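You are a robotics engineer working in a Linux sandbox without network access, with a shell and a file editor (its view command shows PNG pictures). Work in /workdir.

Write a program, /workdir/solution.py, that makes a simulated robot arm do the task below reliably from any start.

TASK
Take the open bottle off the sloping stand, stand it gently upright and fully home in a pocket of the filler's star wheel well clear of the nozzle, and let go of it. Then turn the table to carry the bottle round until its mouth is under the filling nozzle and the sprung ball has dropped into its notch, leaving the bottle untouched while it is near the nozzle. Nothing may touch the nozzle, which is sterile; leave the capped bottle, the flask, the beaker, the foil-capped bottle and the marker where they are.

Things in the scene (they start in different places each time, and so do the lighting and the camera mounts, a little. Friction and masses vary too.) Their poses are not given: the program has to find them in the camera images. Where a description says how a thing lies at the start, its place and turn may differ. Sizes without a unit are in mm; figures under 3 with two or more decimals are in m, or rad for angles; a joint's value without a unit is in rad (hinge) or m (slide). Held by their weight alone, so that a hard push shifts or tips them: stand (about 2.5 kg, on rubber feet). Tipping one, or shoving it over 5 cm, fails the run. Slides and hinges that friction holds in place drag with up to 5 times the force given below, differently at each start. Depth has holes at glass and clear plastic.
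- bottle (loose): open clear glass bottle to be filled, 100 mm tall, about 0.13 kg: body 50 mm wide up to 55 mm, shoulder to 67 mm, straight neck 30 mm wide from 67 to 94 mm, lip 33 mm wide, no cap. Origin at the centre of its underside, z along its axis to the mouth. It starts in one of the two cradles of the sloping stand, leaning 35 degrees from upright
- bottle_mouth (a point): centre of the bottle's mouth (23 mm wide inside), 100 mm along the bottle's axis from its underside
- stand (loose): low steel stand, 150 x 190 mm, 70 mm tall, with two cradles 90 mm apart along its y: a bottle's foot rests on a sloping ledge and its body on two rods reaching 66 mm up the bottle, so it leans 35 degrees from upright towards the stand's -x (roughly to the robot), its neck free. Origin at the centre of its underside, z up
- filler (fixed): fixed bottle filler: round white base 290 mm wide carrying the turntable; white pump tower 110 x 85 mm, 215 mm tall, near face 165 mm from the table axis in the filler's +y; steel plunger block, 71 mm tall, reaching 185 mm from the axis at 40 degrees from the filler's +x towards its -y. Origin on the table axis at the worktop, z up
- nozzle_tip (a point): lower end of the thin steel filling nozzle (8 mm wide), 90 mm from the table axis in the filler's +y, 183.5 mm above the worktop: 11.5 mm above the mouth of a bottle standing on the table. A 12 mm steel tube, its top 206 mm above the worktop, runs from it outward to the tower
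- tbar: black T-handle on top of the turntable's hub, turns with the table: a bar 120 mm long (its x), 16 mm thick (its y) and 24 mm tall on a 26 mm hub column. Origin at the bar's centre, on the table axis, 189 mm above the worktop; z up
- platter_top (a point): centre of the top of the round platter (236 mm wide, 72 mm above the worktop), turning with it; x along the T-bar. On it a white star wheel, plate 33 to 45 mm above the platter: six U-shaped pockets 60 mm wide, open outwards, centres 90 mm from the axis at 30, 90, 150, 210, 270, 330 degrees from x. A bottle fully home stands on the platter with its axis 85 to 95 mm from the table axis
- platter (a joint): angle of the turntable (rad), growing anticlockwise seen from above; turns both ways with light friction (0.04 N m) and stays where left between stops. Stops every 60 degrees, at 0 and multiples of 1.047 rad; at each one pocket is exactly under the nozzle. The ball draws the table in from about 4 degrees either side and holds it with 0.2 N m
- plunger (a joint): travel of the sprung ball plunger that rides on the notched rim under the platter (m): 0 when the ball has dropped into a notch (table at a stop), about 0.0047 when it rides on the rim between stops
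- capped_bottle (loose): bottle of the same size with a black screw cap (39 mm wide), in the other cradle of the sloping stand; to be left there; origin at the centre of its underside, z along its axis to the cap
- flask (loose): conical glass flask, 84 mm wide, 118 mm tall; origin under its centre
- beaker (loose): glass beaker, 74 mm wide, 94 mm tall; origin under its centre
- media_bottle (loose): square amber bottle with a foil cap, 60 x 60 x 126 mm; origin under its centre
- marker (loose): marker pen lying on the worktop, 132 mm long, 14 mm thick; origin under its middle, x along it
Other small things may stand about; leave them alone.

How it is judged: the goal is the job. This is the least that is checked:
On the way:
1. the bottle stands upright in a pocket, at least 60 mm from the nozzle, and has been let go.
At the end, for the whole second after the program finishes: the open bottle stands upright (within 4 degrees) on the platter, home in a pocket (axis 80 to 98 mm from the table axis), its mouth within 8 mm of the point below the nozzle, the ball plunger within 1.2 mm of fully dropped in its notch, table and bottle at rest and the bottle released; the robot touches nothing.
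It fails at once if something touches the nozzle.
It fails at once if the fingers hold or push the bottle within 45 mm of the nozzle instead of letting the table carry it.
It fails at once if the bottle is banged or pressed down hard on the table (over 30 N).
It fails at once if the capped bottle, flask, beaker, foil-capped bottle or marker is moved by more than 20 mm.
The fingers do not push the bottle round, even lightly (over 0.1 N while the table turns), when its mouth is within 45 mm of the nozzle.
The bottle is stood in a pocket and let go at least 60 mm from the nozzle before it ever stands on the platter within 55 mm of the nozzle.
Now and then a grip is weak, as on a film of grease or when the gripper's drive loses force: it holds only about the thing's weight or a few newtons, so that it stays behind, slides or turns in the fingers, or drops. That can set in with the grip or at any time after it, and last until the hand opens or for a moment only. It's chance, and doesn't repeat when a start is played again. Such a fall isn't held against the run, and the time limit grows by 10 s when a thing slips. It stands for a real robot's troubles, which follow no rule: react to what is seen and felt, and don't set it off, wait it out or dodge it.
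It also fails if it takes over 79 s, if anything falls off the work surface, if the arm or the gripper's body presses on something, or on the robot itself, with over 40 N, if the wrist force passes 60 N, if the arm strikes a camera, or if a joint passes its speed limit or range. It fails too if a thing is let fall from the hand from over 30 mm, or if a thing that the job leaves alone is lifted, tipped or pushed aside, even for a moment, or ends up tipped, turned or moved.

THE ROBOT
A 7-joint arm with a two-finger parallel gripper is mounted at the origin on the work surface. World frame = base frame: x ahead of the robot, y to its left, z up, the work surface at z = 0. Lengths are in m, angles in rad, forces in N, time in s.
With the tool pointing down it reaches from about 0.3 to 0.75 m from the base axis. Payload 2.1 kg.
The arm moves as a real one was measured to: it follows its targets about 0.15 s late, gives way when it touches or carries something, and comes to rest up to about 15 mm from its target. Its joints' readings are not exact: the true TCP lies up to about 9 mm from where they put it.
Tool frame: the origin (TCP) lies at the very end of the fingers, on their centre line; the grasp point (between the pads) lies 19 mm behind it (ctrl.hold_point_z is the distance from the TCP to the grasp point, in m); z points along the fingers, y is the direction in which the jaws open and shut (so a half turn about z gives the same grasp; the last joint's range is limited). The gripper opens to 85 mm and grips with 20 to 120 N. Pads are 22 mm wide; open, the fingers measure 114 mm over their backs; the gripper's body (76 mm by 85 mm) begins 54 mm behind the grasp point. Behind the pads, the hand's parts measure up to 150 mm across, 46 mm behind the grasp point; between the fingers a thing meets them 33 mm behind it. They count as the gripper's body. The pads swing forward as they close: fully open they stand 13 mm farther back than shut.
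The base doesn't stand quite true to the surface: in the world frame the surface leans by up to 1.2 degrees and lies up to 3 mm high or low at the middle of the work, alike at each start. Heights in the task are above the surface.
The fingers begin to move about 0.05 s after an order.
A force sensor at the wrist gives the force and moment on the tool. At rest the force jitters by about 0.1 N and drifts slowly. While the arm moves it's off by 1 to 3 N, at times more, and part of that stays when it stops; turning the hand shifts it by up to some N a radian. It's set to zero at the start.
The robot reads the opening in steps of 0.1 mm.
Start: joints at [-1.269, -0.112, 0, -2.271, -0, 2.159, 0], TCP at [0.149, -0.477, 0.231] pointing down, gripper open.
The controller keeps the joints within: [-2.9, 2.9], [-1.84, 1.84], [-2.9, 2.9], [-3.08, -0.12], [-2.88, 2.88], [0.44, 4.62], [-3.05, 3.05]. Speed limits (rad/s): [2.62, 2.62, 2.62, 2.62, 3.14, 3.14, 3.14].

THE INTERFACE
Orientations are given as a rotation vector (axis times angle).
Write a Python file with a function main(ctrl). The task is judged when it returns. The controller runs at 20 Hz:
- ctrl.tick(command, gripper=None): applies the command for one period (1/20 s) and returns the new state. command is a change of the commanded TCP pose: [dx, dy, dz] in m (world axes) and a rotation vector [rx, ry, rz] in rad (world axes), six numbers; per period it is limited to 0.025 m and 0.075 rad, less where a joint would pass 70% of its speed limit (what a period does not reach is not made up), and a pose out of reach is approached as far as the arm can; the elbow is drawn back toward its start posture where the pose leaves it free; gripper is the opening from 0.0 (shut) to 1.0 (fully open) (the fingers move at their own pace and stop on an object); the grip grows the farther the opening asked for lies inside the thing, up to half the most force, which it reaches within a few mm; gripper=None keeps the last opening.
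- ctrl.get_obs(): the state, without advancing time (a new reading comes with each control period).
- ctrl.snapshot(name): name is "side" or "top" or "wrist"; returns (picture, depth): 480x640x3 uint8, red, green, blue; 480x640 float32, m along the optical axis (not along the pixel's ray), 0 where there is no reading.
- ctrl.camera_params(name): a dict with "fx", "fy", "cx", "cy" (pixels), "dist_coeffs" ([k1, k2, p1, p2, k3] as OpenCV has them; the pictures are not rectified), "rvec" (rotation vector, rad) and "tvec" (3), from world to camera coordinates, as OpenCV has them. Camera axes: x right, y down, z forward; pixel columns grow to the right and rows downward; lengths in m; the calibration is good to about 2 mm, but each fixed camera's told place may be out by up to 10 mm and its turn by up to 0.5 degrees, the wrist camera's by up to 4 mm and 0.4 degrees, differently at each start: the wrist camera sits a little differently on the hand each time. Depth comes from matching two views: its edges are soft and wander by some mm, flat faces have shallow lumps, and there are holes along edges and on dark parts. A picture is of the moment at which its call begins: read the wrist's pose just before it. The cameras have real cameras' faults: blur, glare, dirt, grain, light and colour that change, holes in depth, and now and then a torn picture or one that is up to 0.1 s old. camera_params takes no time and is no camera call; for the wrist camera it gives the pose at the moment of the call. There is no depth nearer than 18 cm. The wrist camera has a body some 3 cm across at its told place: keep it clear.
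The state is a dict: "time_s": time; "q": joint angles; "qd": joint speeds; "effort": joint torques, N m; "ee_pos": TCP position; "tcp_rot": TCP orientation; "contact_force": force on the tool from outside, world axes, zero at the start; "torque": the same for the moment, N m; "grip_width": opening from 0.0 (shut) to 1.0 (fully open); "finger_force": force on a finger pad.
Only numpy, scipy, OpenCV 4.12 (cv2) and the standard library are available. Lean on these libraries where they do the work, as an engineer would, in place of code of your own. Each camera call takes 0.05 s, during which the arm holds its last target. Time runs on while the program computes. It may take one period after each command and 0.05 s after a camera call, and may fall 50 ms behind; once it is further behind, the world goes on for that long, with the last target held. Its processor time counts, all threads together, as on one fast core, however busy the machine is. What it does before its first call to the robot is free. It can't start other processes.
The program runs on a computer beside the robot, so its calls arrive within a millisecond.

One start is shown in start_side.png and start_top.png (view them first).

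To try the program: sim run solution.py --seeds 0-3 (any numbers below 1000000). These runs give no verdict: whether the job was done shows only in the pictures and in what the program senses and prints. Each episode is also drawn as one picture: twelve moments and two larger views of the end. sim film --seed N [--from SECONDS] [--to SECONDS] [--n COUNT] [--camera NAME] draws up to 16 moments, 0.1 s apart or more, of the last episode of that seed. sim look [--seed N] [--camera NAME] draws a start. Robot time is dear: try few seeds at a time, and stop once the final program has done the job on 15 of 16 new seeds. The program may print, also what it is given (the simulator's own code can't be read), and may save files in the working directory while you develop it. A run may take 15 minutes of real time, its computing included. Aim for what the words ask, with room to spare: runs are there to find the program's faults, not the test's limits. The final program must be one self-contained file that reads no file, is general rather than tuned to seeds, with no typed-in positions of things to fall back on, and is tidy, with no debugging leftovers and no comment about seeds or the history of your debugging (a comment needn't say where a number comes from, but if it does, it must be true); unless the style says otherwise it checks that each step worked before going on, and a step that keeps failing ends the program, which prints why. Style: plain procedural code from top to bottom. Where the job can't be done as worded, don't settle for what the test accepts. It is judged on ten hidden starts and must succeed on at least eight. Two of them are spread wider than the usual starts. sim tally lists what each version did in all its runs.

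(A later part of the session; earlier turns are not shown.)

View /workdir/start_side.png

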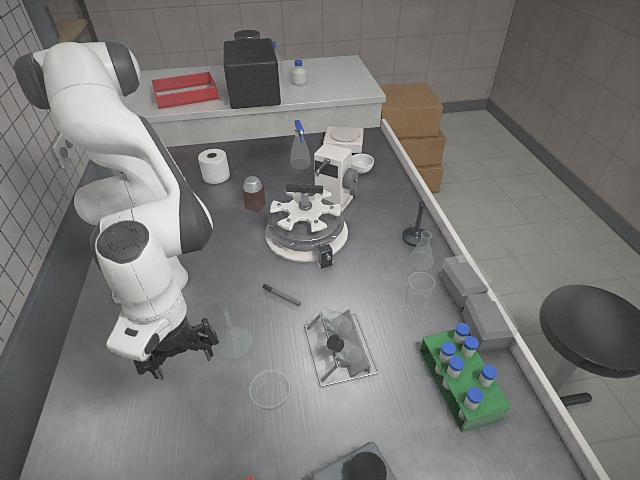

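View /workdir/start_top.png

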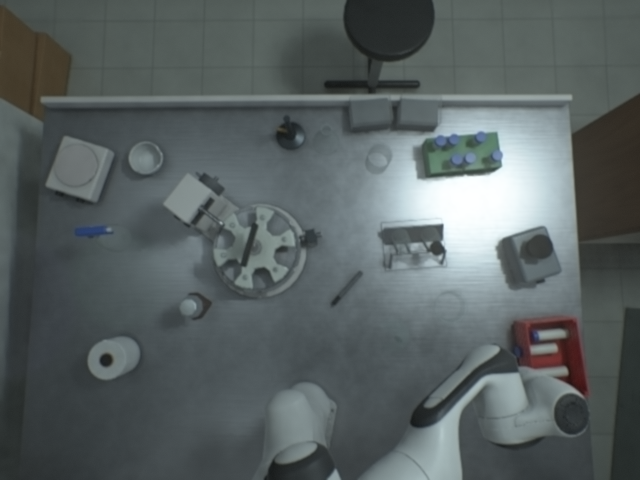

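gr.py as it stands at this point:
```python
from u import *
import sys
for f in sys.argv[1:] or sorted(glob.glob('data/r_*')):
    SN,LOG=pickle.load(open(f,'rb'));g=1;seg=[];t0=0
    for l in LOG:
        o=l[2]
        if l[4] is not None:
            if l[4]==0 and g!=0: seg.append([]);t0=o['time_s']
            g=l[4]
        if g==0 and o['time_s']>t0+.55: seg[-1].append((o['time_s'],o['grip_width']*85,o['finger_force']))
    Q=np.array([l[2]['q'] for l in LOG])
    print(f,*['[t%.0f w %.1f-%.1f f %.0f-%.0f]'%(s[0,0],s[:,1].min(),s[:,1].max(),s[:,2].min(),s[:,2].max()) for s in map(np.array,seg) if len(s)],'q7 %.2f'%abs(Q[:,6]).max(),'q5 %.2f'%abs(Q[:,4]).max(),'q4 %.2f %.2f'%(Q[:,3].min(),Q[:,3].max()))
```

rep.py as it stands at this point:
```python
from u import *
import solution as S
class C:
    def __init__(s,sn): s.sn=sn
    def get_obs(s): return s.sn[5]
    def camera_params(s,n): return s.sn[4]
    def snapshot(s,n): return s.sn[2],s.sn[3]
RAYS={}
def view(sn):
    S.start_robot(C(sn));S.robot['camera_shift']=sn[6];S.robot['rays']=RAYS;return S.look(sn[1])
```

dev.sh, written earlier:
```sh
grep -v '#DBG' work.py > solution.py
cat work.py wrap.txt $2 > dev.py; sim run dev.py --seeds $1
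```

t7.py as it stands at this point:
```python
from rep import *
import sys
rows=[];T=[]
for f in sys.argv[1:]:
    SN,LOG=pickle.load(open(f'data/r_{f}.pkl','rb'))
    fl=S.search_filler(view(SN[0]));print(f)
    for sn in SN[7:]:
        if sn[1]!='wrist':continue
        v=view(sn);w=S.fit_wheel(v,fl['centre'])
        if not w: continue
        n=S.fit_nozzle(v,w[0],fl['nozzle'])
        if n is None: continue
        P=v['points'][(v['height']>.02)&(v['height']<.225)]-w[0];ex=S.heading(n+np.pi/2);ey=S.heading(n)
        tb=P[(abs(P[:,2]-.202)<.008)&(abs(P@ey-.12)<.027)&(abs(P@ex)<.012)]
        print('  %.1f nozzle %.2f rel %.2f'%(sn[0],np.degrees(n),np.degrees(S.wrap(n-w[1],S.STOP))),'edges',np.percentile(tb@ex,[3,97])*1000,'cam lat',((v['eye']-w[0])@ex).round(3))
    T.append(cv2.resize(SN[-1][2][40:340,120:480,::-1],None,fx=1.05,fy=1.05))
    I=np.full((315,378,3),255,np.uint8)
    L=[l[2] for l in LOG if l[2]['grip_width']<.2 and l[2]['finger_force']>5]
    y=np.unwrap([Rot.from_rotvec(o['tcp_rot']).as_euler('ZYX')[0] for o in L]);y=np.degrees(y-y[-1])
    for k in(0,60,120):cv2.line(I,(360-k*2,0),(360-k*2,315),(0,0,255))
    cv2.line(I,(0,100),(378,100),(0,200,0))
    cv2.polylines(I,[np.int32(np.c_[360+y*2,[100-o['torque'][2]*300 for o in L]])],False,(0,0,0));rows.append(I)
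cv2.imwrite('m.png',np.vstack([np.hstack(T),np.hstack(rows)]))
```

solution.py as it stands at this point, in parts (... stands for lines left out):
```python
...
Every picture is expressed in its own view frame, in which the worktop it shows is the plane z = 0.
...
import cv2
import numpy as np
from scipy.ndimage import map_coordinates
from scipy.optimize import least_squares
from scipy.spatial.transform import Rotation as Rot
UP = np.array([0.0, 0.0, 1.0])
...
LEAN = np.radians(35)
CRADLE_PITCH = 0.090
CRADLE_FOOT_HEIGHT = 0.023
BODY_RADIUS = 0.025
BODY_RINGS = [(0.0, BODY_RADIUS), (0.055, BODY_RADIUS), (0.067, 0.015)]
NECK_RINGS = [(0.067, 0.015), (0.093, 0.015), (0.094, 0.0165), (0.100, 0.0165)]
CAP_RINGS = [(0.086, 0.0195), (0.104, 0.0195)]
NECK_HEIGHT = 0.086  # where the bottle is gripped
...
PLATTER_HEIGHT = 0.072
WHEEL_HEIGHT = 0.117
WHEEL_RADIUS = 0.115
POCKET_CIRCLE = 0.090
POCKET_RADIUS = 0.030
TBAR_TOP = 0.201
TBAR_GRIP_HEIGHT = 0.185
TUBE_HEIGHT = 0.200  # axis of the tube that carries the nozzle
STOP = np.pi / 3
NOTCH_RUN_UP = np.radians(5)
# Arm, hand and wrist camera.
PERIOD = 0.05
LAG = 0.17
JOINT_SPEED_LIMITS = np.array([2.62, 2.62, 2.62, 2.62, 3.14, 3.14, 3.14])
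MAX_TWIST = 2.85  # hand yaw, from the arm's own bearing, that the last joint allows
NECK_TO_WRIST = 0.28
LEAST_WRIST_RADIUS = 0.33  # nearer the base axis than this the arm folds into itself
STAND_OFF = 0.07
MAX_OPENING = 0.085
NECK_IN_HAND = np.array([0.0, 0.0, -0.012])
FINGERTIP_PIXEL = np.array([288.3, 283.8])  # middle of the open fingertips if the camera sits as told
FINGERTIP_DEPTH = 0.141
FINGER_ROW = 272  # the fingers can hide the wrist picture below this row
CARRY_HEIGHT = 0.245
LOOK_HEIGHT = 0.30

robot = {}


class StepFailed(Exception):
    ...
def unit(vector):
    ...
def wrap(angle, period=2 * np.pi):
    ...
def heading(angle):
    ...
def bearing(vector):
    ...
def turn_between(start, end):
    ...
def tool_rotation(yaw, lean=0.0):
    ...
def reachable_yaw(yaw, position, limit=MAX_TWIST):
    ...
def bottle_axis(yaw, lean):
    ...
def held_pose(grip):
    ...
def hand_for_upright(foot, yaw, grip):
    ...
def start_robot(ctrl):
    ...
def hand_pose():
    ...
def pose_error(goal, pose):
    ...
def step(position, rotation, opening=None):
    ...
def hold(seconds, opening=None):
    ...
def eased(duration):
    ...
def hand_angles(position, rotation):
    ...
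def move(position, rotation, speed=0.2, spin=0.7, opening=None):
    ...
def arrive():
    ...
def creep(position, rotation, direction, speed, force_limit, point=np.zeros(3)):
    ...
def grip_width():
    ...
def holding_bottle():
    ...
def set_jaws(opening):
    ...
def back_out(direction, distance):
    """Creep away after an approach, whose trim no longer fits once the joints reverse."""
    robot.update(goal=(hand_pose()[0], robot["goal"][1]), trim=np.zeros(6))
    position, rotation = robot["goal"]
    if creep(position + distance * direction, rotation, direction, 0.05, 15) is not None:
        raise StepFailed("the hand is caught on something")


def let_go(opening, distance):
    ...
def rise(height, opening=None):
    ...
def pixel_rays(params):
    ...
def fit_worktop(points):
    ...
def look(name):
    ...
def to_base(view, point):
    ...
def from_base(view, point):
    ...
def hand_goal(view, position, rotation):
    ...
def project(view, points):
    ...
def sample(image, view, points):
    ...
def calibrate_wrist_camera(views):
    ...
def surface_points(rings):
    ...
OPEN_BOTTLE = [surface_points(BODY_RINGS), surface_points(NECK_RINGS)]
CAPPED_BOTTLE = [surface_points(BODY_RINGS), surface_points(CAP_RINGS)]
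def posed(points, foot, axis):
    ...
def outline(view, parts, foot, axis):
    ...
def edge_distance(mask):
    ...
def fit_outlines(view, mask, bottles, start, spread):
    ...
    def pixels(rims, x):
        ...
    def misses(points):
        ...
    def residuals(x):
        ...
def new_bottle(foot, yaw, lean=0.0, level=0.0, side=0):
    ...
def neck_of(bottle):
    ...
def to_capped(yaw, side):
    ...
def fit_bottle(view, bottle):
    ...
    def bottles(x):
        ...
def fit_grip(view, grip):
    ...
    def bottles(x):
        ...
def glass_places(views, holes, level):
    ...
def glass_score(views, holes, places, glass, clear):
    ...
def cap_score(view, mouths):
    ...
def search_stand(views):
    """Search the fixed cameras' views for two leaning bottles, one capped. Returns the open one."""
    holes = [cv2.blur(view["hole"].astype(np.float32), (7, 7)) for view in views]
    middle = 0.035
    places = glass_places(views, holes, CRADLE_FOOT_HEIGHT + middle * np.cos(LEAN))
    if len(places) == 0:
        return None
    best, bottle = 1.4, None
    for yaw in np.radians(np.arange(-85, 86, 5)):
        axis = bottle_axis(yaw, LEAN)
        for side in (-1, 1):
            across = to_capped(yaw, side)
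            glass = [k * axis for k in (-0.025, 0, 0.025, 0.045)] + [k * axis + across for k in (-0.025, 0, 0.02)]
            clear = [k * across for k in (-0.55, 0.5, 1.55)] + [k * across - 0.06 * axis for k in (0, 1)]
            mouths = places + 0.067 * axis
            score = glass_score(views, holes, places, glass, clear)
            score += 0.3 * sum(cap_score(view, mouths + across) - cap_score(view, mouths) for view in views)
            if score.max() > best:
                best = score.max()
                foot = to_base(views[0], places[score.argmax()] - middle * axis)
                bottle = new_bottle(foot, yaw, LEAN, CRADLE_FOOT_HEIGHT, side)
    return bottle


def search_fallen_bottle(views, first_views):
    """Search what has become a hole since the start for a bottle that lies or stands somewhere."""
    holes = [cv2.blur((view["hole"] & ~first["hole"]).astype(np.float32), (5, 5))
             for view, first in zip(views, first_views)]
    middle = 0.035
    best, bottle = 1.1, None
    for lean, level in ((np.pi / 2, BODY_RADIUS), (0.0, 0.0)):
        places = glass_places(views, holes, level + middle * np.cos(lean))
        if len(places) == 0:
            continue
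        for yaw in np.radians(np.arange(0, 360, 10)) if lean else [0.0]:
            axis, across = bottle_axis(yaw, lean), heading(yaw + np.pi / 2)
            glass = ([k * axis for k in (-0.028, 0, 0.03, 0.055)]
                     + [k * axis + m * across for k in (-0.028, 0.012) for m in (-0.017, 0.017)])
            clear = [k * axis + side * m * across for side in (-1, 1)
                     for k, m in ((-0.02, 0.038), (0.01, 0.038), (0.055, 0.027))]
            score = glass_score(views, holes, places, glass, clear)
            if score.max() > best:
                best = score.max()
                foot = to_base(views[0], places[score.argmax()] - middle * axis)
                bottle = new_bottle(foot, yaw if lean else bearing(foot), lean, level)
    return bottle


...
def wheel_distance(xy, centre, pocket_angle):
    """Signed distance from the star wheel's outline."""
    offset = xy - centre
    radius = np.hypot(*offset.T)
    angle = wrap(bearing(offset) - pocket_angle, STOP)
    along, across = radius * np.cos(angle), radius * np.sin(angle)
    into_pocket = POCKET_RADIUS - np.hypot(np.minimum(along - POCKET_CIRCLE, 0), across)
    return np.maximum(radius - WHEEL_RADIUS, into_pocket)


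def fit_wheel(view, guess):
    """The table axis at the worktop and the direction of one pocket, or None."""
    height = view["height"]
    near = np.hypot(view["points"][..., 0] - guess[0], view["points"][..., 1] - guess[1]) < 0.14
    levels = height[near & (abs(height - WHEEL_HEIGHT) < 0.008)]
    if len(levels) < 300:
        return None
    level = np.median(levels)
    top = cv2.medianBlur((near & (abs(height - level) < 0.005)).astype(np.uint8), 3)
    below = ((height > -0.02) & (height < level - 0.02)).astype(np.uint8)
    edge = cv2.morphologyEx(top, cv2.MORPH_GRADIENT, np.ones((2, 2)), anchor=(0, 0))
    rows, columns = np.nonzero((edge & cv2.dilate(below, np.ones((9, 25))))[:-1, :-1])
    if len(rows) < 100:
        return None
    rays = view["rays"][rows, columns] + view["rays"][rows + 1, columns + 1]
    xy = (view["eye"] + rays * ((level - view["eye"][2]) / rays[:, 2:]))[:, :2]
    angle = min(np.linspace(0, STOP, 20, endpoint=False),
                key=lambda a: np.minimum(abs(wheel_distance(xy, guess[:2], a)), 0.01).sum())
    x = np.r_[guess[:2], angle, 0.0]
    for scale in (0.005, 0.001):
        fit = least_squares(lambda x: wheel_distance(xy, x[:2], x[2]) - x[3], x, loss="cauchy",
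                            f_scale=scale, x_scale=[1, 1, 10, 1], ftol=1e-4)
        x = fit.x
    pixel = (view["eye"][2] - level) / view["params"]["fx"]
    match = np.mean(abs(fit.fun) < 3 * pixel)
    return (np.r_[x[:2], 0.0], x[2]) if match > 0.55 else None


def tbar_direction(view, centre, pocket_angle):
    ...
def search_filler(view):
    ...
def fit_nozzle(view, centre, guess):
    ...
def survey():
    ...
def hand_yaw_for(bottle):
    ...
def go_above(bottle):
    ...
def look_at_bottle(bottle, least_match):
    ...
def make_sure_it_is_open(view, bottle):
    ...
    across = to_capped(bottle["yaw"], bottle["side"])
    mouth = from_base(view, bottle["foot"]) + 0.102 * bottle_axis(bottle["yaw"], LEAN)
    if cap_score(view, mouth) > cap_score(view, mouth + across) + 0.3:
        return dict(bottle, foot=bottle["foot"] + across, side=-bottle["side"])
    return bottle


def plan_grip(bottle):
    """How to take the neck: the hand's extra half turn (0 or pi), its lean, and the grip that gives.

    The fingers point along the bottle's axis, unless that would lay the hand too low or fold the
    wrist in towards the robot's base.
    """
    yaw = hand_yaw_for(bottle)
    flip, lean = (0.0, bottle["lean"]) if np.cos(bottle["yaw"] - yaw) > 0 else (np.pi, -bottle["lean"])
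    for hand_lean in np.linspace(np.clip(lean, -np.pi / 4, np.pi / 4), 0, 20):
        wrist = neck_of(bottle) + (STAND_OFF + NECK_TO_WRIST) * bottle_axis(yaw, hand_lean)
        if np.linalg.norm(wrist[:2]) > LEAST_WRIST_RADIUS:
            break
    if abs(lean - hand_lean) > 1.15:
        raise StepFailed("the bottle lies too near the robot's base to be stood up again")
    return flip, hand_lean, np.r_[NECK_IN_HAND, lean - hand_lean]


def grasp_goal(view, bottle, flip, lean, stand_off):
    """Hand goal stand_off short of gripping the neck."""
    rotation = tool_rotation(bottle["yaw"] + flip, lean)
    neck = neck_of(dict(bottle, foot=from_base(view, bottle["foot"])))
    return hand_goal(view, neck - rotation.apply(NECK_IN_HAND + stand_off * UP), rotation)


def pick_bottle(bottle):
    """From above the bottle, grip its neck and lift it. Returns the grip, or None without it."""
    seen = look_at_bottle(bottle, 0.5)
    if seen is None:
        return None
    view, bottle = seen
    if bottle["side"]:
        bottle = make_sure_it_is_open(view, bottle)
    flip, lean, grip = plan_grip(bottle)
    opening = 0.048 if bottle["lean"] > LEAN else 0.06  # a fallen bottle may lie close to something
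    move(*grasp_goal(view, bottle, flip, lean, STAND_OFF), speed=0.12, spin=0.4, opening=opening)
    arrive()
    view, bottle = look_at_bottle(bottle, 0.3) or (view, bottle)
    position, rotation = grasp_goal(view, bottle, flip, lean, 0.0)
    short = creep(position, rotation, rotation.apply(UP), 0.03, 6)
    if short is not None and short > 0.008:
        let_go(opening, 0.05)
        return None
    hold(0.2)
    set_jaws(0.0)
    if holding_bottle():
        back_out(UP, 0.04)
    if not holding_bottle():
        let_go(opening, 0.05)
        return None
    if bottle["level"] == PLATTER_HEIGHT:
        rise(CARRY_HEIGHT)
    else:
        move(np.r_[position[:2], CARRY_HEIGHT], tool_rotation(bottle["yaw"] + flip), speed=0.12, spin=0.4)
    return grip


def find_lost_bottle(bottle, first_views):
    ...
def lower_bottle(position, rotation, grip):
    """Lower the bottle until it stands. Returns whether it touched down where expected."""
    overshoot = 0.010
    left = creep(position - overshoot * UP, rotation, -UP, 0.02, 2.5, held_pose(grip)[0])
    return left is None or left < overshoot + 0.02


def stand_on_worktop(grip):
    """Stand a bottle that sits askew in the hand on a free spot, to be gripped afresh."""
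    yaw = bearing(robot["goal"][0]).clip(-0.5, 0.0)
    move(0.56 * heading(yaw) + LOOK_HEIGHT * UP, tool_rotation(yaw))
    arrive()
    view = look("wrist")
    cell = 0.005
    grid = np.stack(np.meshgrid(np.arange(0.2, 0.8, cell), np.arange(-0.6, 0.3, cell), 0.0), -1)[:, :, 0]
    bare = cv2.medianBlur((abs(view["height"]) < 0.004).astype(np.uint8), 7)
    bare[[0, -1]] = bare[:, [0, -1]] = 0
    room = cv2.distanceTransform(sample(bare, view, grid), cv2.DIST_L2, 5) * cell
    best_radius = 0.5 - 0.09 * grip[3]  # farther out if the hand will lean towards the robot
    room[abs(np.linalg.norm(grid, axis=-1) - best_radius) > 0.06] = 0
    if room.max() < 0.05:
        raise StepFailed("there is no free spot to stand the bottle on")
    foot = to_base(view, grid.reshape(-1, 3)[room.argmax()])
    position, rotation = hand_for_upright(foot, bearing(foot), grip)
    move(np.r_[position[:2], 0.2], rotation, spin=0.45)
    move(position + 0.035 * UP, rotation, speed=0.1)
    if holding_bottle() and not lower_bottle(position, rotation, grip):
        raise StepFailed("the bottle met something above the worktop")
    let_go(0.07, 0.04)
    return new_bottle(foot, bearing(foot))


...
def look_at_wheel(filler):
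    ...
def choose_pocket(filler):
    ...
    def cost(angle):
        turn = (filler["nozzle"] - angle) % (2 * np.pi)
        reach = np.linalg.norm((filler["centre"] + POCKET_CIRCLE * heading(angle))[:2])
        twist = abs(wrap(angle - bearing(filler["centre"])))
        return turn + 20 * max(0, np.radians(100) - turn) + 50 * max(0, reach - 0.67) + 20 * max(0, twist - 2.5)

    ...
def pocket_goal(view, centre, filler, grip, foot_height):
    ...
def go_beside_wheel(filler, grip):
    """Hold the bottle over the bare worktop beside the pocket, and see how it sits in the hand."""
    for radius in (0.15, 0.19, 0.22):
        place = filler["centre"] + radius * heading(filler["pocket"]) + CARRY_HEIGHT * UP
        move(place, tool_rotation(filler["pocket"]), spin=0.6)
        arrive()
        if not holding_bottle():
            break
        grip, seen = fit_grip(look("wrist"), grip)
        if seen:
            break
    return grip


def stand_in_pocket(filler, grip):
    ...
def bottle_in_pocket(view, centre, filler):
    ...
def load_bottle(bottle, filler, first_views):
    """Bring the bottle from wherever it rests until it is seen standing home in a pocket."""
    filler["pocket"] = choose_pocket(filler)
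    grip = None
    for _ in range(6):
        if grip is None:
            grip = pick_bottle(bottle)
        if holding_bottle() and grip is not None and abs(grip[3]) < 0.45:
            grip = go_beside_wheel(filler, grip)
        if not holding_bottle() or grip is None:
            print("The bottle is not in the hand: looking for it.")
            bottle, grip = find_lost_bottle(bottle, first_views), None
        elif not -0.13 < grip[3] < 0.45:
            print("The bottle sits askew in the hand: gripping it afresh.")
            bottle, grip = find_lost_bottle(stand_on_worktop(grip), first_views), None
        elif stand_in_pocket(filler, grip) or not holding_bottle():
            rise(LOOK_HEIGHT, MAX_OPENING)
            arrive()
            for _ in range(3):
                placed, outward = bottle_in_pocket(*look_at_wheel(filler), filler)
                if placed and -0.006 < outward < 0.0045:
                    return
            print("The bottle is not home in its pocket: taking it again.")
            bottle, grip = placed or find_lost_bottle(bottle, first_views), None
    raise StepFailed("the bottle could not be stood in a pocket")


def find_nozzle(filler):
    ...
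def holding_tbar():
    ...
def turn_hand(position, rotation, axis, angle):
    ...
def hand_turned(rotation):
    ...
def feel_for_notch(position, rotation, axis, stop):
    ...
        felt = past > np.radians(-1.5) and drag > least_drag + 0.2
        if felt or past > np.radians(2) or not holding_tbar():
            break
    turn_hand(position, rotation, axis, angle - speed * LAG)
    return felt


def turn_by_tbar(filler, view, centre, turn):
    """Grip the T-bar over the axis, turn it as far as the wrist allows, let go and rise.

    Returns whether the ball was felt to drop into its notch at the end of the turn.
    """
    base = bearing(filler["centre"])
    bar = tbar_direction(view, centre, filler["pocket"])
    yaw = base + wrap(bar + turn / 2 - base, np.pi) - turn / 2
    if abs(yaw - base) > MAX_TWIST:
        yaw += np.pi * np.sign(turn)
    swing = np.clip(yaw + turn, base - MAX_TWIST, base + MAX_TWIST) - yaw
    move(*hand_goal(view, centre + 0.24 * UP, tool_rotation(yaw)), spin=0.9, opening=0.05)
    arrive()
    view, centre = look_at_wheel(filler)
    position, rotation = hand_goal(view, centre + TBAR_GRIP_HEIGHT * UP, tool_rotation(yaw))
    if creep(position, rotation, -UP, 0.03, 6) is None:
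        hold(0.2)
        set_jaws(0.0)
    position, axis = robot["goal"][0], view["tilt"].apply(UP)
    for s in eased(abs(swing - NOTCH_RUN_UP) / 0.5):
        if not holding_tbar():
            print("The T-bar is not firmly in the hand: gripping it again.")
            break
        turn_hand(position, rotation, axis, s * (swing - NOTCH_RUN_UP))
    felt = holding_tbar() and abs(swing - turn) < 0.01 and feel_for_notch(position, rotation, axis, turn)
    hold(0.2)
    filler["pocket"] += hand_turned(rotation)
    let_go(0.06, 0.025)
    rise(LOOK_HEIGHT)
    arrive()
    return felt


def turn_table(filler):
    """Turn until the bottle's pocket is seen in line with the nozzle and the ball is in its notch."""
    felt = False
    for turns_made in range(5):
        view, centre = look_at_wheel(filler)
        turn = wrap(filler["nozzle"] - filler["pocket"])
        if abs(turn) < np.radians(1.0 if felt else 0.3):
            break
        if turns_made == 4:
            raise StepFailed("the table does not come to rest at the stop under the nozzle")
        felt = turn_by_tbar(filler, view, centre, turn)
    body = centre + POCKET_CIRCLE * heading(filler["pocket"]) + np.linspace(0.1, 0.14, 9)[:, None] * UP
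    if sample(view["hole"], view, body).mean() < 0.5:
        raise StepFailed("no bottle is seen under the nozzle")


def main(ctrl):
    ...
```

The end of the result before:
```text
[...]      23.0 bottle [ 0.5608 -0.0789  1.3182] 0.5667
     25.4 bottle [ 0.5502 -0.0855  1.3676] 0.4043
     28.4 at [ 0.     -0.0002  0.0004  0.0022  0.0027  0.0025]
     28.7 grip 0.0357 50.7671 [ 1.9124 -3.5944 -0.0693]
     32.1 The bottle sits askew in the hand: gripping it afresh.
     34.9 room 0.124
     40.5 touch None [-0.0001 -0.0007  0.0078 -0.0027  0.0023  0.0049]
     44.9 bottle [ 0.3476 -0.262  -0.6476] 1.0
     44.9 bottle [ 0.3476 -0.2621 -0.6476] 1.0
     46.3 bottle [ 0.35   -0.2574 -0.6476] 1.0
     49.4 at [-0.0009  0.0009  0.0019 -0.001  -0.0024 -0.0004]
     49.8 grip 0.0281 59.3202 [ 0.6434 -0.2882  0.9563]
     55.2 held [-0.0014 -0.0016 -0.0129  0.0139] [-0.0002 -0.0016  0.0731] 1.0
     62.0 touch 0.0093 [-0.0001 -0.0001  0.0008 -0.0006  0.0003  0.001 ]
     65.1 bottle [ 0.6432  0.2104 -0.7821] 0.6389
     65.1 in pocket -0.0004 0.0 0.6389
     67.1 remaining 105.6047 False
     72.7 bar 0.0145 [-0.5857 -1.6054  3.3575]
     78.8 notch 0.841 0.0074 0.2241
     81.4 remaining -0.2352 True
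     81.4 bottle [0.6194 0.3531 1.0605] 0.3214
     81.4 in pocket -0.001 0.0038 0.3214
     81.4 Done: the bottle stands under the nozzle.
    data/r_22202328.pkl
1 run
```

```bash
cd /workdir; python3 - <<'E'
s=open('work.py').read()
def rep(a,b,new):
    global s
    i=s.index(a);j=s.index(b,i);s=s[:i]+new+s[j:]
rep('def plan_grip','def grasp_goal','''def map_obstacles(views):
    """Base-frame points on the tops of the things that stand on the worktop."""
    top = views[0]
    solid = top["points"][::3, ::3][abs(top["height"][::3, ::3] - 0.125) < 0.1]
    glass = glass_places(views, [view["hole"].astype(float) for view in views], 0.05) + 0.07 * UP
    return to_base(top, np.concatenate([solid, glass]))


def hand_is_clear(neck, rotation, obstacles):
    """Whether the hand, holding a neck at this place, stays above the obstacles."""
    for *offset, radius in HAND_BALLS:
        ball = neck + rotation.apply(offset)
        inside = radius ** 2 - ((obstacles[:, :2] - ball[:2]) ** 2).sum(1)
        if np.any((inside > 0) & (obstacles[:, 2] > ball[2] - np.sqrt(inside.clip(0)))):
            return False
    return True


def plan_grip(bottle, obstacles):
    """How to take the neck: the hand's extra half turn (0 or pi), its lean, and the grip that gives.

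    The fingers point along the bottle's axis, unless that would lay the hand too low, fold the
    wrist in towards the robot's base or, for a fallen bottle, run the hand into something.
    """
    yaw, neck = hand_yaw_for(bottle), neck_of(bottle)
    flip, lean = (0.0, bottle["lean"]) if np.cos(bottle["yaw"] - yaw) > 0 else (np.pi, -bottle["lean"])
    for hand_lean in np.linspace(np.clip(lean, -np.pi / 4, np.pi / 4), 0, 20):
        wrist = neck + (STAND_OFF + NECK_TO_WRIST) * bottle_axis(yaw, hand_lean)
        clear = bottle["lean"] <= LEAN or hand_is_clear(neck, tool_rotation(yaw, hand_lean), obstacles)
        if clear and np.linalg.norm(wrist[:2]) > LEAST_WRIST_RADIUS and abs(lean - hand_lean) < MAX_SWING:
            return flip, hand_lean, np.r_[NECK_IN_HAND, lean - hand_lean]
    raise StepFailed("the bottle is where the hand has no room to take it and stand it up")


''')
s=s.replace("STAND_OFF = 0.07\n","STAND_OFF = 0.07\nMAX_SWING = 1.35  # the hand cannot stand up a bottle held more across the fingers than this\n# Balls (x, y, z from the gripped neck, radius) round the knuckles, body, wrist and camera.\nHAND_BALLS = [(0, 0.035, -0.055, 0.025), (0, -0.035, -0.055, 0.025), (0, 0, -0.1, 0.05), (0, 0, -0.16, 0.06),\n              (0, 0, -0.22, 0.065), (0, 0, -0.28, 0.07), (-0.073, -0.014, -0.13, 0.035)]\n")
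s=s.replace("def pick_bottle(bottle):","def pick_bottle(bottle, obstacles):").replace("plan_grip(bottle)\n","plan_grip(bottle, obstacles)\n").replace("grip = pick_bottle(bottle)","grip = pick_bottle(bottle, obstacles)").replace("stand_on_worktop(grip)","stand_on_worktop(grip, obstacles)").replace("    grip = None\n    for _ in range(6):","    obstacles, grip = map_obstacles(first_views), None\n    for _ in range(5):")
rep('    print("room"','    move(np.r_[position[:2], 0.2]','''    spots = to_base(view, grid[room > 0.05][np.argsort(-room[room > 0.05])])
    for foot in spots[::5]:
        position, rotation = hand_for_upright(foot, bearing(foot), grip)
        if hand_is_clear(foot + NECK_HEIGHT * UP, rotation, obstacles):
            break
    else:
        raise StepFailed("there is no free spot to stand the bottle on")
    print("spot", foot, room.max()) #DBG
''')
s=s.replace("    overshoot = 0.010\n","    overshoot = 0.012\n")
open('work.py','w').write(s)
E
F='grep -v -e wheel -e drawn -e \sstand\s -e \scal\s -e caps -e \sat\s -e printed -e \sbar\s'; bash dev.sh 30-37 | $F; python3 gr.py $(ls -t data/r_* | head -8)
```

```text
seed 30: ran (43.24 s, 0.29 s of it while the program computed)
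  peaks (forces smoothed over 0.04 s; joint_speed as a share of its limit): {'wrist_N': 10.1, 'joint_speed': 0.49}
      2.7 bottle [ 0.5412 -0.4759 -0.2123] 1.0
      4.7 bottle [ 0.5448 -0.4696 -0.2066] 0.8364
      8.5 grip 0.0285 58.9076 [-2.6884  0.8009  0.8418]
     14.1 held [-0.0029 -0.0011 -0.0136  0.0166] [-0.0015 -0.0011  0.0724] 0.9714
     20.8 touch 0.0118 [-0.     -0.0002  0.0002  0.0005  0.0002  0.002 ]
     23.9 bottle [ 0.5407  0.0373 -1.0867] 0.68
     23.9 in pocket 0.0001 -0.0007 0.68
     25.3 remaining 139.3341 False
     39.2 notch 0.6186 0.043 0.2487
     41.9 remaining -0.2102 True
     41.9 bottle [0.5215 0.2138 1.3462] 0.6914
     41.9 in pocket 0.0028 0.0025 0.6914
     41.9 Done: the bottle stands under the nozzle.
    data/r_22215339.pkl
seed 31: ran (43.22 s, 0.27 s of it while the program computed)
  peaks (forces smoothed over 0.04 s; joint_speed as a share of its limit): {'wrist_N': 6.82, 'joint_speed': 0.62}
      3.1 bottle [ 0.5911 -0.3071 -0.2617] 0.9643
      5.4 bottle [ 0.5915 -0.3016 -0.2562] 0.8308
      9.4 grip 0.0281 59.6718 [-4.1636  1.7424  0.5325]
     14.8 held [-0.0018 -0.0008 -0.0138  0.0087] [-0.0011 -0.0008  0.0722] 0.9318
     21.6 touch 0.0122 [-0.0001 -0.0002 -0.0002  0.0013  0.0006 -0.0013]
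     24.7 bottle [ 0.6807  0.0611 -1.2628] 0.6667
     24.7 in pocket 0.0003 0.0003 0.6667
     26.0 remaining 143.4182 False
     39.3 notch 0.8348 0.1516 0.3619
     41.9 remaining -0.0326 True
     41.9 bottle [0.6811 0.2361 1.2353] 0.747
     41.9 in pocket 0.002 0.002 0.747
     41.9 Done: the bottle stands under the nozzle.
    data/r_22215063.pkl
seed 32: ran (43.66 s, 0.41 s of it while the program computed)
  peaks (forces smoothed over 0.04 s; joint_speed as a share of its limit): {'wrist_N': 6.92, 'joint_speed': 0.56}
      3.0 bottle [ 0.5585 -0.3686 -0.2059] 1.0
      5.3 bottle [ 0.5583 -0.3618 -0.2014] 0.7812
      8.9 grip 0.0282 59.2905 [-3.1854  2.3548  5.3027]
     14.7 held [-0.0009 -0.0009 -0.015   0.0139] [ 0.0003 -0.0009  0.071 ] 1.0
     21.2 touch 0.0121 [-0.     -0.0004 -0.0001 -0.0007  0.0002  0.0035]
     24.3 bottle [ 0.5478  0.1123 -1.3834] 0.7123
     24.3 in pocket -0.0 0.0001 0.7123
     25.6 remaining 142.8986 False
     39.6 notch 0.7636 0.1314 0.3593
     42.3 remaining -0.0576 True
     42.3 bottle [0.5727 0.2878 1.1097] 0.7907
     42.3 in pocket 0.0021 0.0026 0.7907
     42.3 Done: the bottle stands under the nozzle.
    data/r_22215188.pkl
seed 33: ran (43.69 s, 0.29 s of it while the program computed)
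  peaks (forces smoothed over 0.04 s; joint_speed as a share of its limit): {'wrist_N': 9.23, 'joint_speed': 0.62}
      3.1 bottle [ 0.591  -0.3338 -0.2115] 1.0
      5.4 bottle [ 0.5922 -0.3274 -0.2151] 0.7705
      9.3 grip 0.0282 59.5707 [-5.0966  1.754   4.8604]
     15.1 held [-0.0014 -0.0011 -0.0123  0.0208] [ 0.0004 -0.0011  0.0737] 0.9608
     22.0 touch 0.0112 [-0.0001 -0.0004  0.0008 -0.001   0.0005 -0.0008]
     25.1 bottle [ 0.5599  0.1357 -1.5046] 0.7121
     25.1 in pocket 0.0001 0.0013 0.7121
     26.4 remaining 146.5342 False
     39.7 notch 0.8689 0.0827 0.3042
     42.3 remaining 0.0166 True
     42.3 bottle [0.5991 0.3103 1.0482] 0.7253
     42.3 in pocket 0.0022 0.0036 0.7253
     42.3 Done: the bottle stands under the nozzle.
    data/r_22215032.pkl
seed 34: ran (43.12 s, 0.32 s of it while the program computed)
  peaks (forces smoothed over 0.04 s; joint_speed as a share of its limit): {'wrist_N': 8.97, 'joint_speed': 0.52}
      2.8 bottle [ 0.5398 -0.3562 -0.0522] 1.0
      5.0 bottle [ 0.5398 -0.3501 -0.0429] 0.8
      8.6 grip 0.0282 59.1686 [-0.5938  0.4334  1.4971]
     14.6 held [-0.0007 -0.0006 -0.0142  0.0159] [ 0.0006 -0.0006  0.0718] 1.0
     21.4 touch 0.0129 [-0.     -0.0004 -0.0009 -0.0007  0.0003  0.0032]
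     24.5 bottle [ 0.5333  0.1954 -1.2305] 0.7083
     24.5 in pocket 0.0004 0.0002 0.7083
     25.7 remaining 150.5591 False
     39.1 notch 0.4437 0.0103 0.2305
     41.8 remaining 0.1159 True
     41.8 bottle [0.516  0.3749 1.3947] 0.679
     41.8 in pocket 0.0027 0.0032 0.679
     41.8 Done: the bottle stands under the nozzle.
    data/r_22224597.pkl
seed 35: ran (42.05 s, 0.25 s of it while the program computed)
  peaks (forces smoothed over 0.04 s; joint_speed as a share of its limit): {'wrist_N': 10.53, 'joint_speed': 0.42}
      2.8 bottle [ 0.5561 -0.392   0.0712] 0.9885
      4.8 bottle [ 0.5569 -0.3856  0.0723] 0.806
      8.6 grip 0.0284 59.056 [-3.5376  1.3811  1.7073]
     14.8 held [-0.0006 -0.0002 -0.0127  0.0297] [ 0.002  -0.0002  0.0732] 1.0
     21.4 touch 0.0124 [-0.0002  0.0002 -0.0005 -0.0006  0.0001  0.0005]
     24.6 bottle [ 0.5556  0.1905 -0.1812] 0.6533
     24.6 in pocket 0.0 -0.0012 0.6533
     26.7 remaining 104.9586 False
     38.0 notch 0.2759 0.0085 0.2409
     40.7 remaining -0.0851 True
     40.7 bottle [0.4589 0.3025 1.6524] 0.5833
     40.7 in pocket -0.0029 -0.0007 0.5833
     40.7 Done: the bottle stands under the nozzle.
    data/r_22224504.pkl
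seed 36: ran (43.77 s, 0.37 s of it while the program computed)
  peaks (forces smoothed over 0.04 s; joint_speed as a share of its limit): {'wrist_N': 10.48, 'joint_speed': 0.66}
      2.8 bottle [ 0.5232 -0.3474 -0.7305] 1.0
      5.2 bottle [ 0.5262 -0.3365 -0.7247] 0.8429
      9.0 grip 0.0285 58.9943 [-0.9743  0.2039  1.6174]
     13.9 held [-0.001   0.0001 -0.0135  0.0128] [0.0001 0.0001 0.0725] 0.9286
     20.9 touch 0.0117 [-0.0001  0.0001  0.0003 -0.0006  0.0004 -0.0046]
     24.2 bottle [ 0.5336 -0.0256 -1.3103] 0.6543
     24.2 in pocket 0.0009 -0.0007 0.6543
     25.6 remaining 143.1253 False
     39.4 notch 0.6081 0.0062 0.215
     42.4 remaining -0.1478 True
     42.4 bottle [0.5488 0.1522 1.1862] 0.7273
     42.4 in pocket 0.0029 0.0016 0.7273
     42.4 Done: the bottle stands under the nozzle.
    data/r_22225066.pkl
seed 37: ran (53.9 s, 0.4 s of it while the program computed)
  peaks (forces smoothed over 0.04 s; joint_speed as a share of its limit): {'wrist_N': 10.66, 'joint_speed': 0.65}
      3.0 bottle [ 0.5435 -0.2979 -0.2317] 1.0
      5.3 bottle [ 0.5459 -0.2926 -0.2276] 0.8594
      9.0 grip 0.0285 58.8751 [-1.5017 -0.6456 -0.2189]
     14.5 held [-0.0017 -0.0011 -0.0155  0.0125] [-0.0006 -0.0011  0.0705] 1.0
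     21.2 touch 0.0138 [-0.0001  0.0001 -0.0018  0.0021  0.0004  0.0008]
     24.4 bottle [ 0.6407 -0.011  -1.2969] 0.7297
     24.4 in pocket 0.0008 0.0002 0.7297
     25.5 remaining 156.6371 False
     39.4 remaining 10.0964 False
     49.7 notch 0.7065 0.0136 0.2745
     52.5 remaining -0.1792 True
     52.5 bottle [0.6334 0.1722 1.4367] 0.8608
     52.5 in pocket 0.0034 -0.0027 0.8608
     52.5 Done: the bottle stands under the nozzle.
    data/r_22227119.pkl
8 run
data/r_22227119.pkl [t9 w 28.5-28.5 f 59-60] [t32 w 14.8-14.8 f 62-63] [t47 w 14.7-14.7 f 63-63] q7 2.74 q5 1.91 q4 -2.57 -1.66
data/r_22225066.pkl [t9 w 28.5-28.5 f 59-60] [t32 w 14.7-14.7 f 62-63] q7 2.67 q5 1.98 q4 -2.60 -2.02
data/r_22224597.pkl [t9 w 28.2-28.2 f 59-60] [t32 w 14.6-14.6 f 62-63] q7 2.47 q5 1.43 q4 -2.42 -1.85
data/r_22224504.pkl [t9 w 28.4-28.4 f 59-60] [t33 w 14.8-14.8 f 61-62] q7 1.92 q5 1.13 q4 -2.32 -1.72
data/r_22215339.pkl [t9 w 28.4-29.7 f 4-60] [t32 w 14.7-14.7 f 62-62] q7 2.71 q5 0.99 q4 -2.29 -1.53
data/r_22215188.pkl [t9 w 28.2-28.2 f 59-60] [t32 w 14.5-14.5 f 64-65] q7 2.37 q5 1.56 q4 -2.41 -1.80
data/r_22215063.pkl [t10 w 28.1-28.1 f 59-60] [t32 w 14.3-14.3 f 64-65] q7 2.57 q5 1.79 q4 -2.47 -1.46
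data/r_22215032.pkl [t10 w 28.2-28.2 f 59-60] [t33 w 14.6-14.6 f 62-62] q7 2.47 q5 1.61 q4 -2.41 -1.76
```

```bash
cd /workdir; python3 - <<'E'
s=open('work.py').read()
def sub(a,b):
    global s
    assert a in s,a; s=s.replace(a,b)
sub("direction, 0.05, 15)","direction, 0.05, 25)")
sub("left < overshoot + 0.02","left < overshoot + 0.015")
sub('''        return turn + 20 * max(0, np.radians(100) - turn) + 50 * max(0, reach - 0.67) + 20 * max(0, twist - 2.5)''','''        too_near = max(0, np.radians(100) - abs(wrap(turn)))
        return turn + 20 * too_near + 50 * max(0, reach - 0.67) + 20 * max(0, twist - 2.5)''')
sub('''    for radius in (0.15, 0.19, 0.22):
        place = filler["centre"] + radius * heading(filler["pocket"]) + CARRY_HEIGHT * UP''','''    for radius, aside in ((0.15, 0.0), (0.17, 0.35), (0.18, 0.7)):
        place = filler["centre"] + radius * heading(filler["pocket"] - aside) + CARRY_HEIGHT * UP''')
sub("def turn_by_tbar(filler, view, centre, turn):","def turn_by_tbar(filler, view, centre, bar, turn):")
sub('''    bar = tbar_direction(view, centre, filler["pocket"])
    yaw = base''','''    yaw = base''')
sub('''        turn = wrap(filler["nozzle"] - filler["pocket"])
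''','''        bar = tbar_direction(view, centre, filler["pocket"])
        if turns_made == 0:
            bar_to_pocket = filler["pocket"] - bar
        # The pockets look alike, so the T-bar tells how far the table really turned.
        filler["pocket"] += wrap(bar + bar_to_pocket - filler["pocket"], np.pi)
        turn = wrap(filler["nozzle"] - filler["pocket"])
''')
sub("turn_by_tbar(filler, view, centre, turn)","turn_by_tbar(filler, view, centre, bar, turn)")
open('work.py','w').write(s)
E
grep -v '#DBG' work.py > solution.py
cat > t8.py <<'E'
from rep import *
import os,inspect
src=inspect.getsource(S.search_stand).replace("            if score.max() > best:","            ALL.append((places,score,side))\n            if score.max() > best:")
S.ALL=[];exec(src,S.__dict__);seen=set()
for f in sorted(glob.glob('data/r_*'),reverse=True):
    SN,LOG=pickle.load(open(f,'rb'));key=tuple(SN[0][4]['tvec'].round(4))
    if key in seen:continue
    seen.add(key);V=[view(s) for s in SN[:2]];S.ALL.clear();b=S.search_stand(V);fl=S.search_filler(V[0])
    c=b['foot']+.035*S.bottle_axis(b['yaw'],S.LEAN)
    far=max(sc[np.linalg.norm(p-c,axis=1)>.13].max(initial=-1) for p,sc,_ in S.ALL);other=max(sc.max() for p,sc,sd in S.ALL if sd!=b['side']);best=max(sc.max() for p,sc,sd in S.ALL)
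    out=''
    for sn in SN[7:]:
        o=sn[5]
        if sn[1]=='wrist' and np.hypot(*(o['ee_pos']-fl['centre'])[:2])<.035 and o['ee_pos'][2]>.28:
            v=view(sn);w=S.fit_wheel(v,fl['centre']);P=v['points'][abs(v['height']-.2)<.012]-w[0];r=np.hypot(P[:,0],P[:,1])
            ev=(v['height']>.161)+.5*v['hole'];al=np.linspace(-.055,.055,45)[:,None]
            bars=np.sort([S.sample(ev,v,w[0]+.201*S.UP+al*S.heading(w[1]+S.STOP*k)).mean() for k in(.5,1.5,2.5)]).round(2)
            if not out: out='tube px %d  coarse err %.1f'%((abs(r-.12)<.027).sum(),np.degrees(S.fit_nozzle(v,w[0],fl['nozzle'])-fl['nozzle']))
            out+=' %s'%bars[1:]
    print(f[7:-4],'best %.2f far %.2f otherside %.2f'%(best,far,other),'noz %.0f'%np.degrees(fl['nozzle']),out)
E
python3 t8.py;F='grep -v -e wheel -e drawn -e \sstand\s -e \scal\s -e caps -e printed'; bash dev.sh 2-3 inj_drop2.txt | $F
```

```text
22227119 best 2.20 far 1.49 otherside 1.49 noz 82 tube px 1072  coarse err 0.5 [0.38 0.99] [0.36 0.99] [0.32 0.98] [0.28 1.  ]
22225066 best 2.19 far 1.23 otherside 1.51 noz 67 tube px 1162  coarse err 0.8 [0.3  0.99] [0.31 0.97] [0.3  0.96]
22224597 best 2.33 far 1.25 otherside 1.45 noz 79 tube px 1128  coarse err 1.2 [0.36 1.  ] [0.37 0.99] [0.3  0.94]
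22224504 best 2.29 far 1.51 otherside 1.51 noz 93 tube px 1194  coarse err 1.9 [0.28 1.  ] [0.28 1.  ] [0.37 0.96]
22215339 best 2.41 far 1.04 otherside 1.55 noz 77 tube px 1197  coarse err -0.5 [0.32 0.99] [0.31 1.  ] [0.28 0.96]
22215188 best 2.24 far 1.28 otherside 1.40 noz 63 tube px 1124  coarse err 0.7 [0.33 0.99] [0.32 1.  ] [0.28 0.98]
22215063 best 1.83 far 1.01 otherside 1.20 noz 71 tube px 1115  coarse err -0.4 [0.27 0.93] [0.3  0.86] [0.28 0.89]
22215032 best 2.27 far 1.06 otherside 1.46 noz 59 tube px 1124  coarse err 0.6 [0.32 0.98] [0.32 0.99] [0.31 0.94]
22202328 best 1.89 far 1.19 otherside 1.15 noz 60 tube px 1188  coarse err 0.7 [0.27 0.99] [0.27 1.  ] [0.37 0.97]
22183498 best 2.40 far 1.31 otherside 1.59 noz 77 
22177704 best 2.36 far 1.43 otherside 1.53 noz 51 
22152697 best 2.24 far 1.11 otherside 1.41 noz 74 tube px 1174  coarse err -0.1 [0.31 0.98] [0.3  0.87] [0.29 0.87]
seed 2: ran (21.83 s, 0.33 s of it while the program computed)
  peaks (forces smoothed over 0.04 s; joint_speed as a share of its limit): {'wrist_N': 3.38, 'joint_speed': 0.48}
      2.7 bottle [ 0.5195 -0.4614 -0.2973] 1.0
      4.8 bottle [ 0.521  -0.4558 -0.2953] 0.8235
      8.2 at [-0.0008  0.0007  0.0011  0.0011 -0.0005  0.0004]
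      8.6 grip 0.0282 59.8811 [-2.6528  2.0021  2.4868]
     12.4 INJECT drop [ 0.4769 -0.2921  0.2469]
     14.4 The bottle is not in the hand: looking for it.
     17.4 fallen 1.84 {'foot': array([ 0.4511, -0.1347,  0.028 ]), 'yaw': np.float64(4.886921905584122), 'lean': 1.5707963267948966, 'level': 0.025, 'side': 0}
     20.5 bottle [ 0.4528 -0.1453  4.9417] 1.0
    data/r_22240061.pkl
seed 3: ran (24.32 s, 0.28 s of it while the program computed)
  peaks (forces smoothed over 0.04 s; joint_speed as a share of its limit): {'wrist_N': 5.5, 'joint_speed': 0.64}
      2.4 bottle [ 0.4805 -0.46   -0.4998] 1.0
      4.8 bottle [ 0.482  -0.4535 -0.4954] 0.8615
      8.4 at [ 0.0019  0.0025  0.0012  0.0019 -0.0041  0.0031]
      8.8 grip 0.0281 58.978 [-2.4203  2.4988  0.4802]
     12.9 INJECT drop [ 0.525  -0.2958  0.2468]
     15.3 The bottle is not in the hand: looking for it.
     19.2 fallen 1.86 {'foot': array([ 0.6077, -0.1104,  0.0306]), 'yaw': np.float64(4.1887902047863905), 'lean': 1.5707963267948966, 'level': 0.025, 'side': 0}
     23.0 bottle [ 0.6211 -0.1181  4.3133] 1.0
    data/r_22240254.pkl
2 run
Traceback (most recent call last):
  File "/workdir/t8.py", line 15, in <module>
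    v=view(sn);w=S.fit_wheel(v,fl['centre']);P=v['points'][abs(v['height']-.2)<.012]-w[0];r=np.hypot(P[:,0],P[:,1])
                                                                                     ~^^^
TypeError: 'NoneType' object is not subscriptable
```

```bash
cd /workdir; python3 - <<'E'
s=open('work.py').read()
def sub(a,b):
    global s
    assert a in s,a; s=s.replace(a,b)
sub("guess[1]) < 0.14","guess[1]) < 0.16")
sub("    radius = np.hypot(*offset.T)\n","    radius = np.linalg.norm(offset, axis=-1)\n")
i=s.index("    angle = min(np.linspace(0, STOP, 20");j=s.index("    for scale in (0.005, 0.001)")
s=s[:i]+'''    shifts, angles = np.linspace(-0.035, 0.035, 11), np.linspace(0, STOP, 12, endpoint=False)
    starts = np.stack(np.meshgrid(guess[0] + shifts, guess[1] + shifts, angles), -1).reshape(-1, 3)
    misses = wheel_distance(xy[::len(xy) // 80], starts[:, None, :2], starts[:, 2:])
    x = np.r_[starts[np.minimum(abs(misses), 0.015).sum(1).argmin()], 0.0]
'''+s[j:]
open('work.py','w').write(s)
E
grep -v '#DBG' work.py > solution.py
cat > t9.py <<'E'
from rep import *
import time
r=np.random.default_rng(0);bad=n=0;worst=0;T=[]
for f in sorted(glob.glob('data/r_*'))[7:]:
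    SN,LOG=pickle.load(open(f,'rb'));fl=S.search_filler(view(SN[0]))
    for sn in SN[5:]:
        o=sn[5]
        if sn[1]=='wrist' and np.hypot(*(o['ee_pos']-fl['centre'])[:2])<.18 and o['ee_pos'][2]>.195 and o['tcp_rot'][2]**2<.05:
            v=view(sn);t=time.process_time();w=S.fit_wheel(v,fl['centre']);T.append(time.process_time()-t)
            if w is None: print('none',f,sn[0]);continue
            w2=S.fit_wheel(v,w[0]+.03*S.heading(r.uniform(0,7)));n+=1
            if w2 is None: bad+=1;continue
            worst=max(worst,np.linalg.norm(w[0]-w2[0]))
print(n,bad,worst,np.mean(T))
for f,foot,yaw in(('22240061',[.4528,-.1453,.025],4.94),('22240254',[.6211,-.118,.025],4.31)):
    SN,LOG=pickle.load(open(f'data/r_{f}.pkl','rb'));V=[view(s) for s in SN[:2]];O=S.map_obstacles(V)
    b=S.new_bottle(np.array(foot),yaw,np.pi/2,.025);y=S.hand_yaw_for(b);neck=S.neck_of(b);print(neck,y,S.search_filler(V[0]))
    for l in(.7,.5,.35,.25):
        R=S.tool_rotation(y,l*np.sign(np.cos(y-yaw)))
        for *off,rad in S.HAND_BALLS:
            ball=neck+R.apply(off);ins=rad**2-((O[:,:2]-ball[:2])**2).sum(1);m=(ins>0)&(O[:,2]>ball[2]-np.sqrt(ins.clip(0)))
            if m.any():print(l,off,m.sum(),O[m].mean(0))
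E
OMP_NUM_THREADS=1 python3 t9.py
```

```text
Traceback (most recent call last):
  File "/workdir/t9.py", line 5, in <module>
    SN,LOG=pickle.load(open(f,'rb'));fl=S.search_filler(view(SN[0]))
                                                             ~~^^^
IndexError: list index out of range
```

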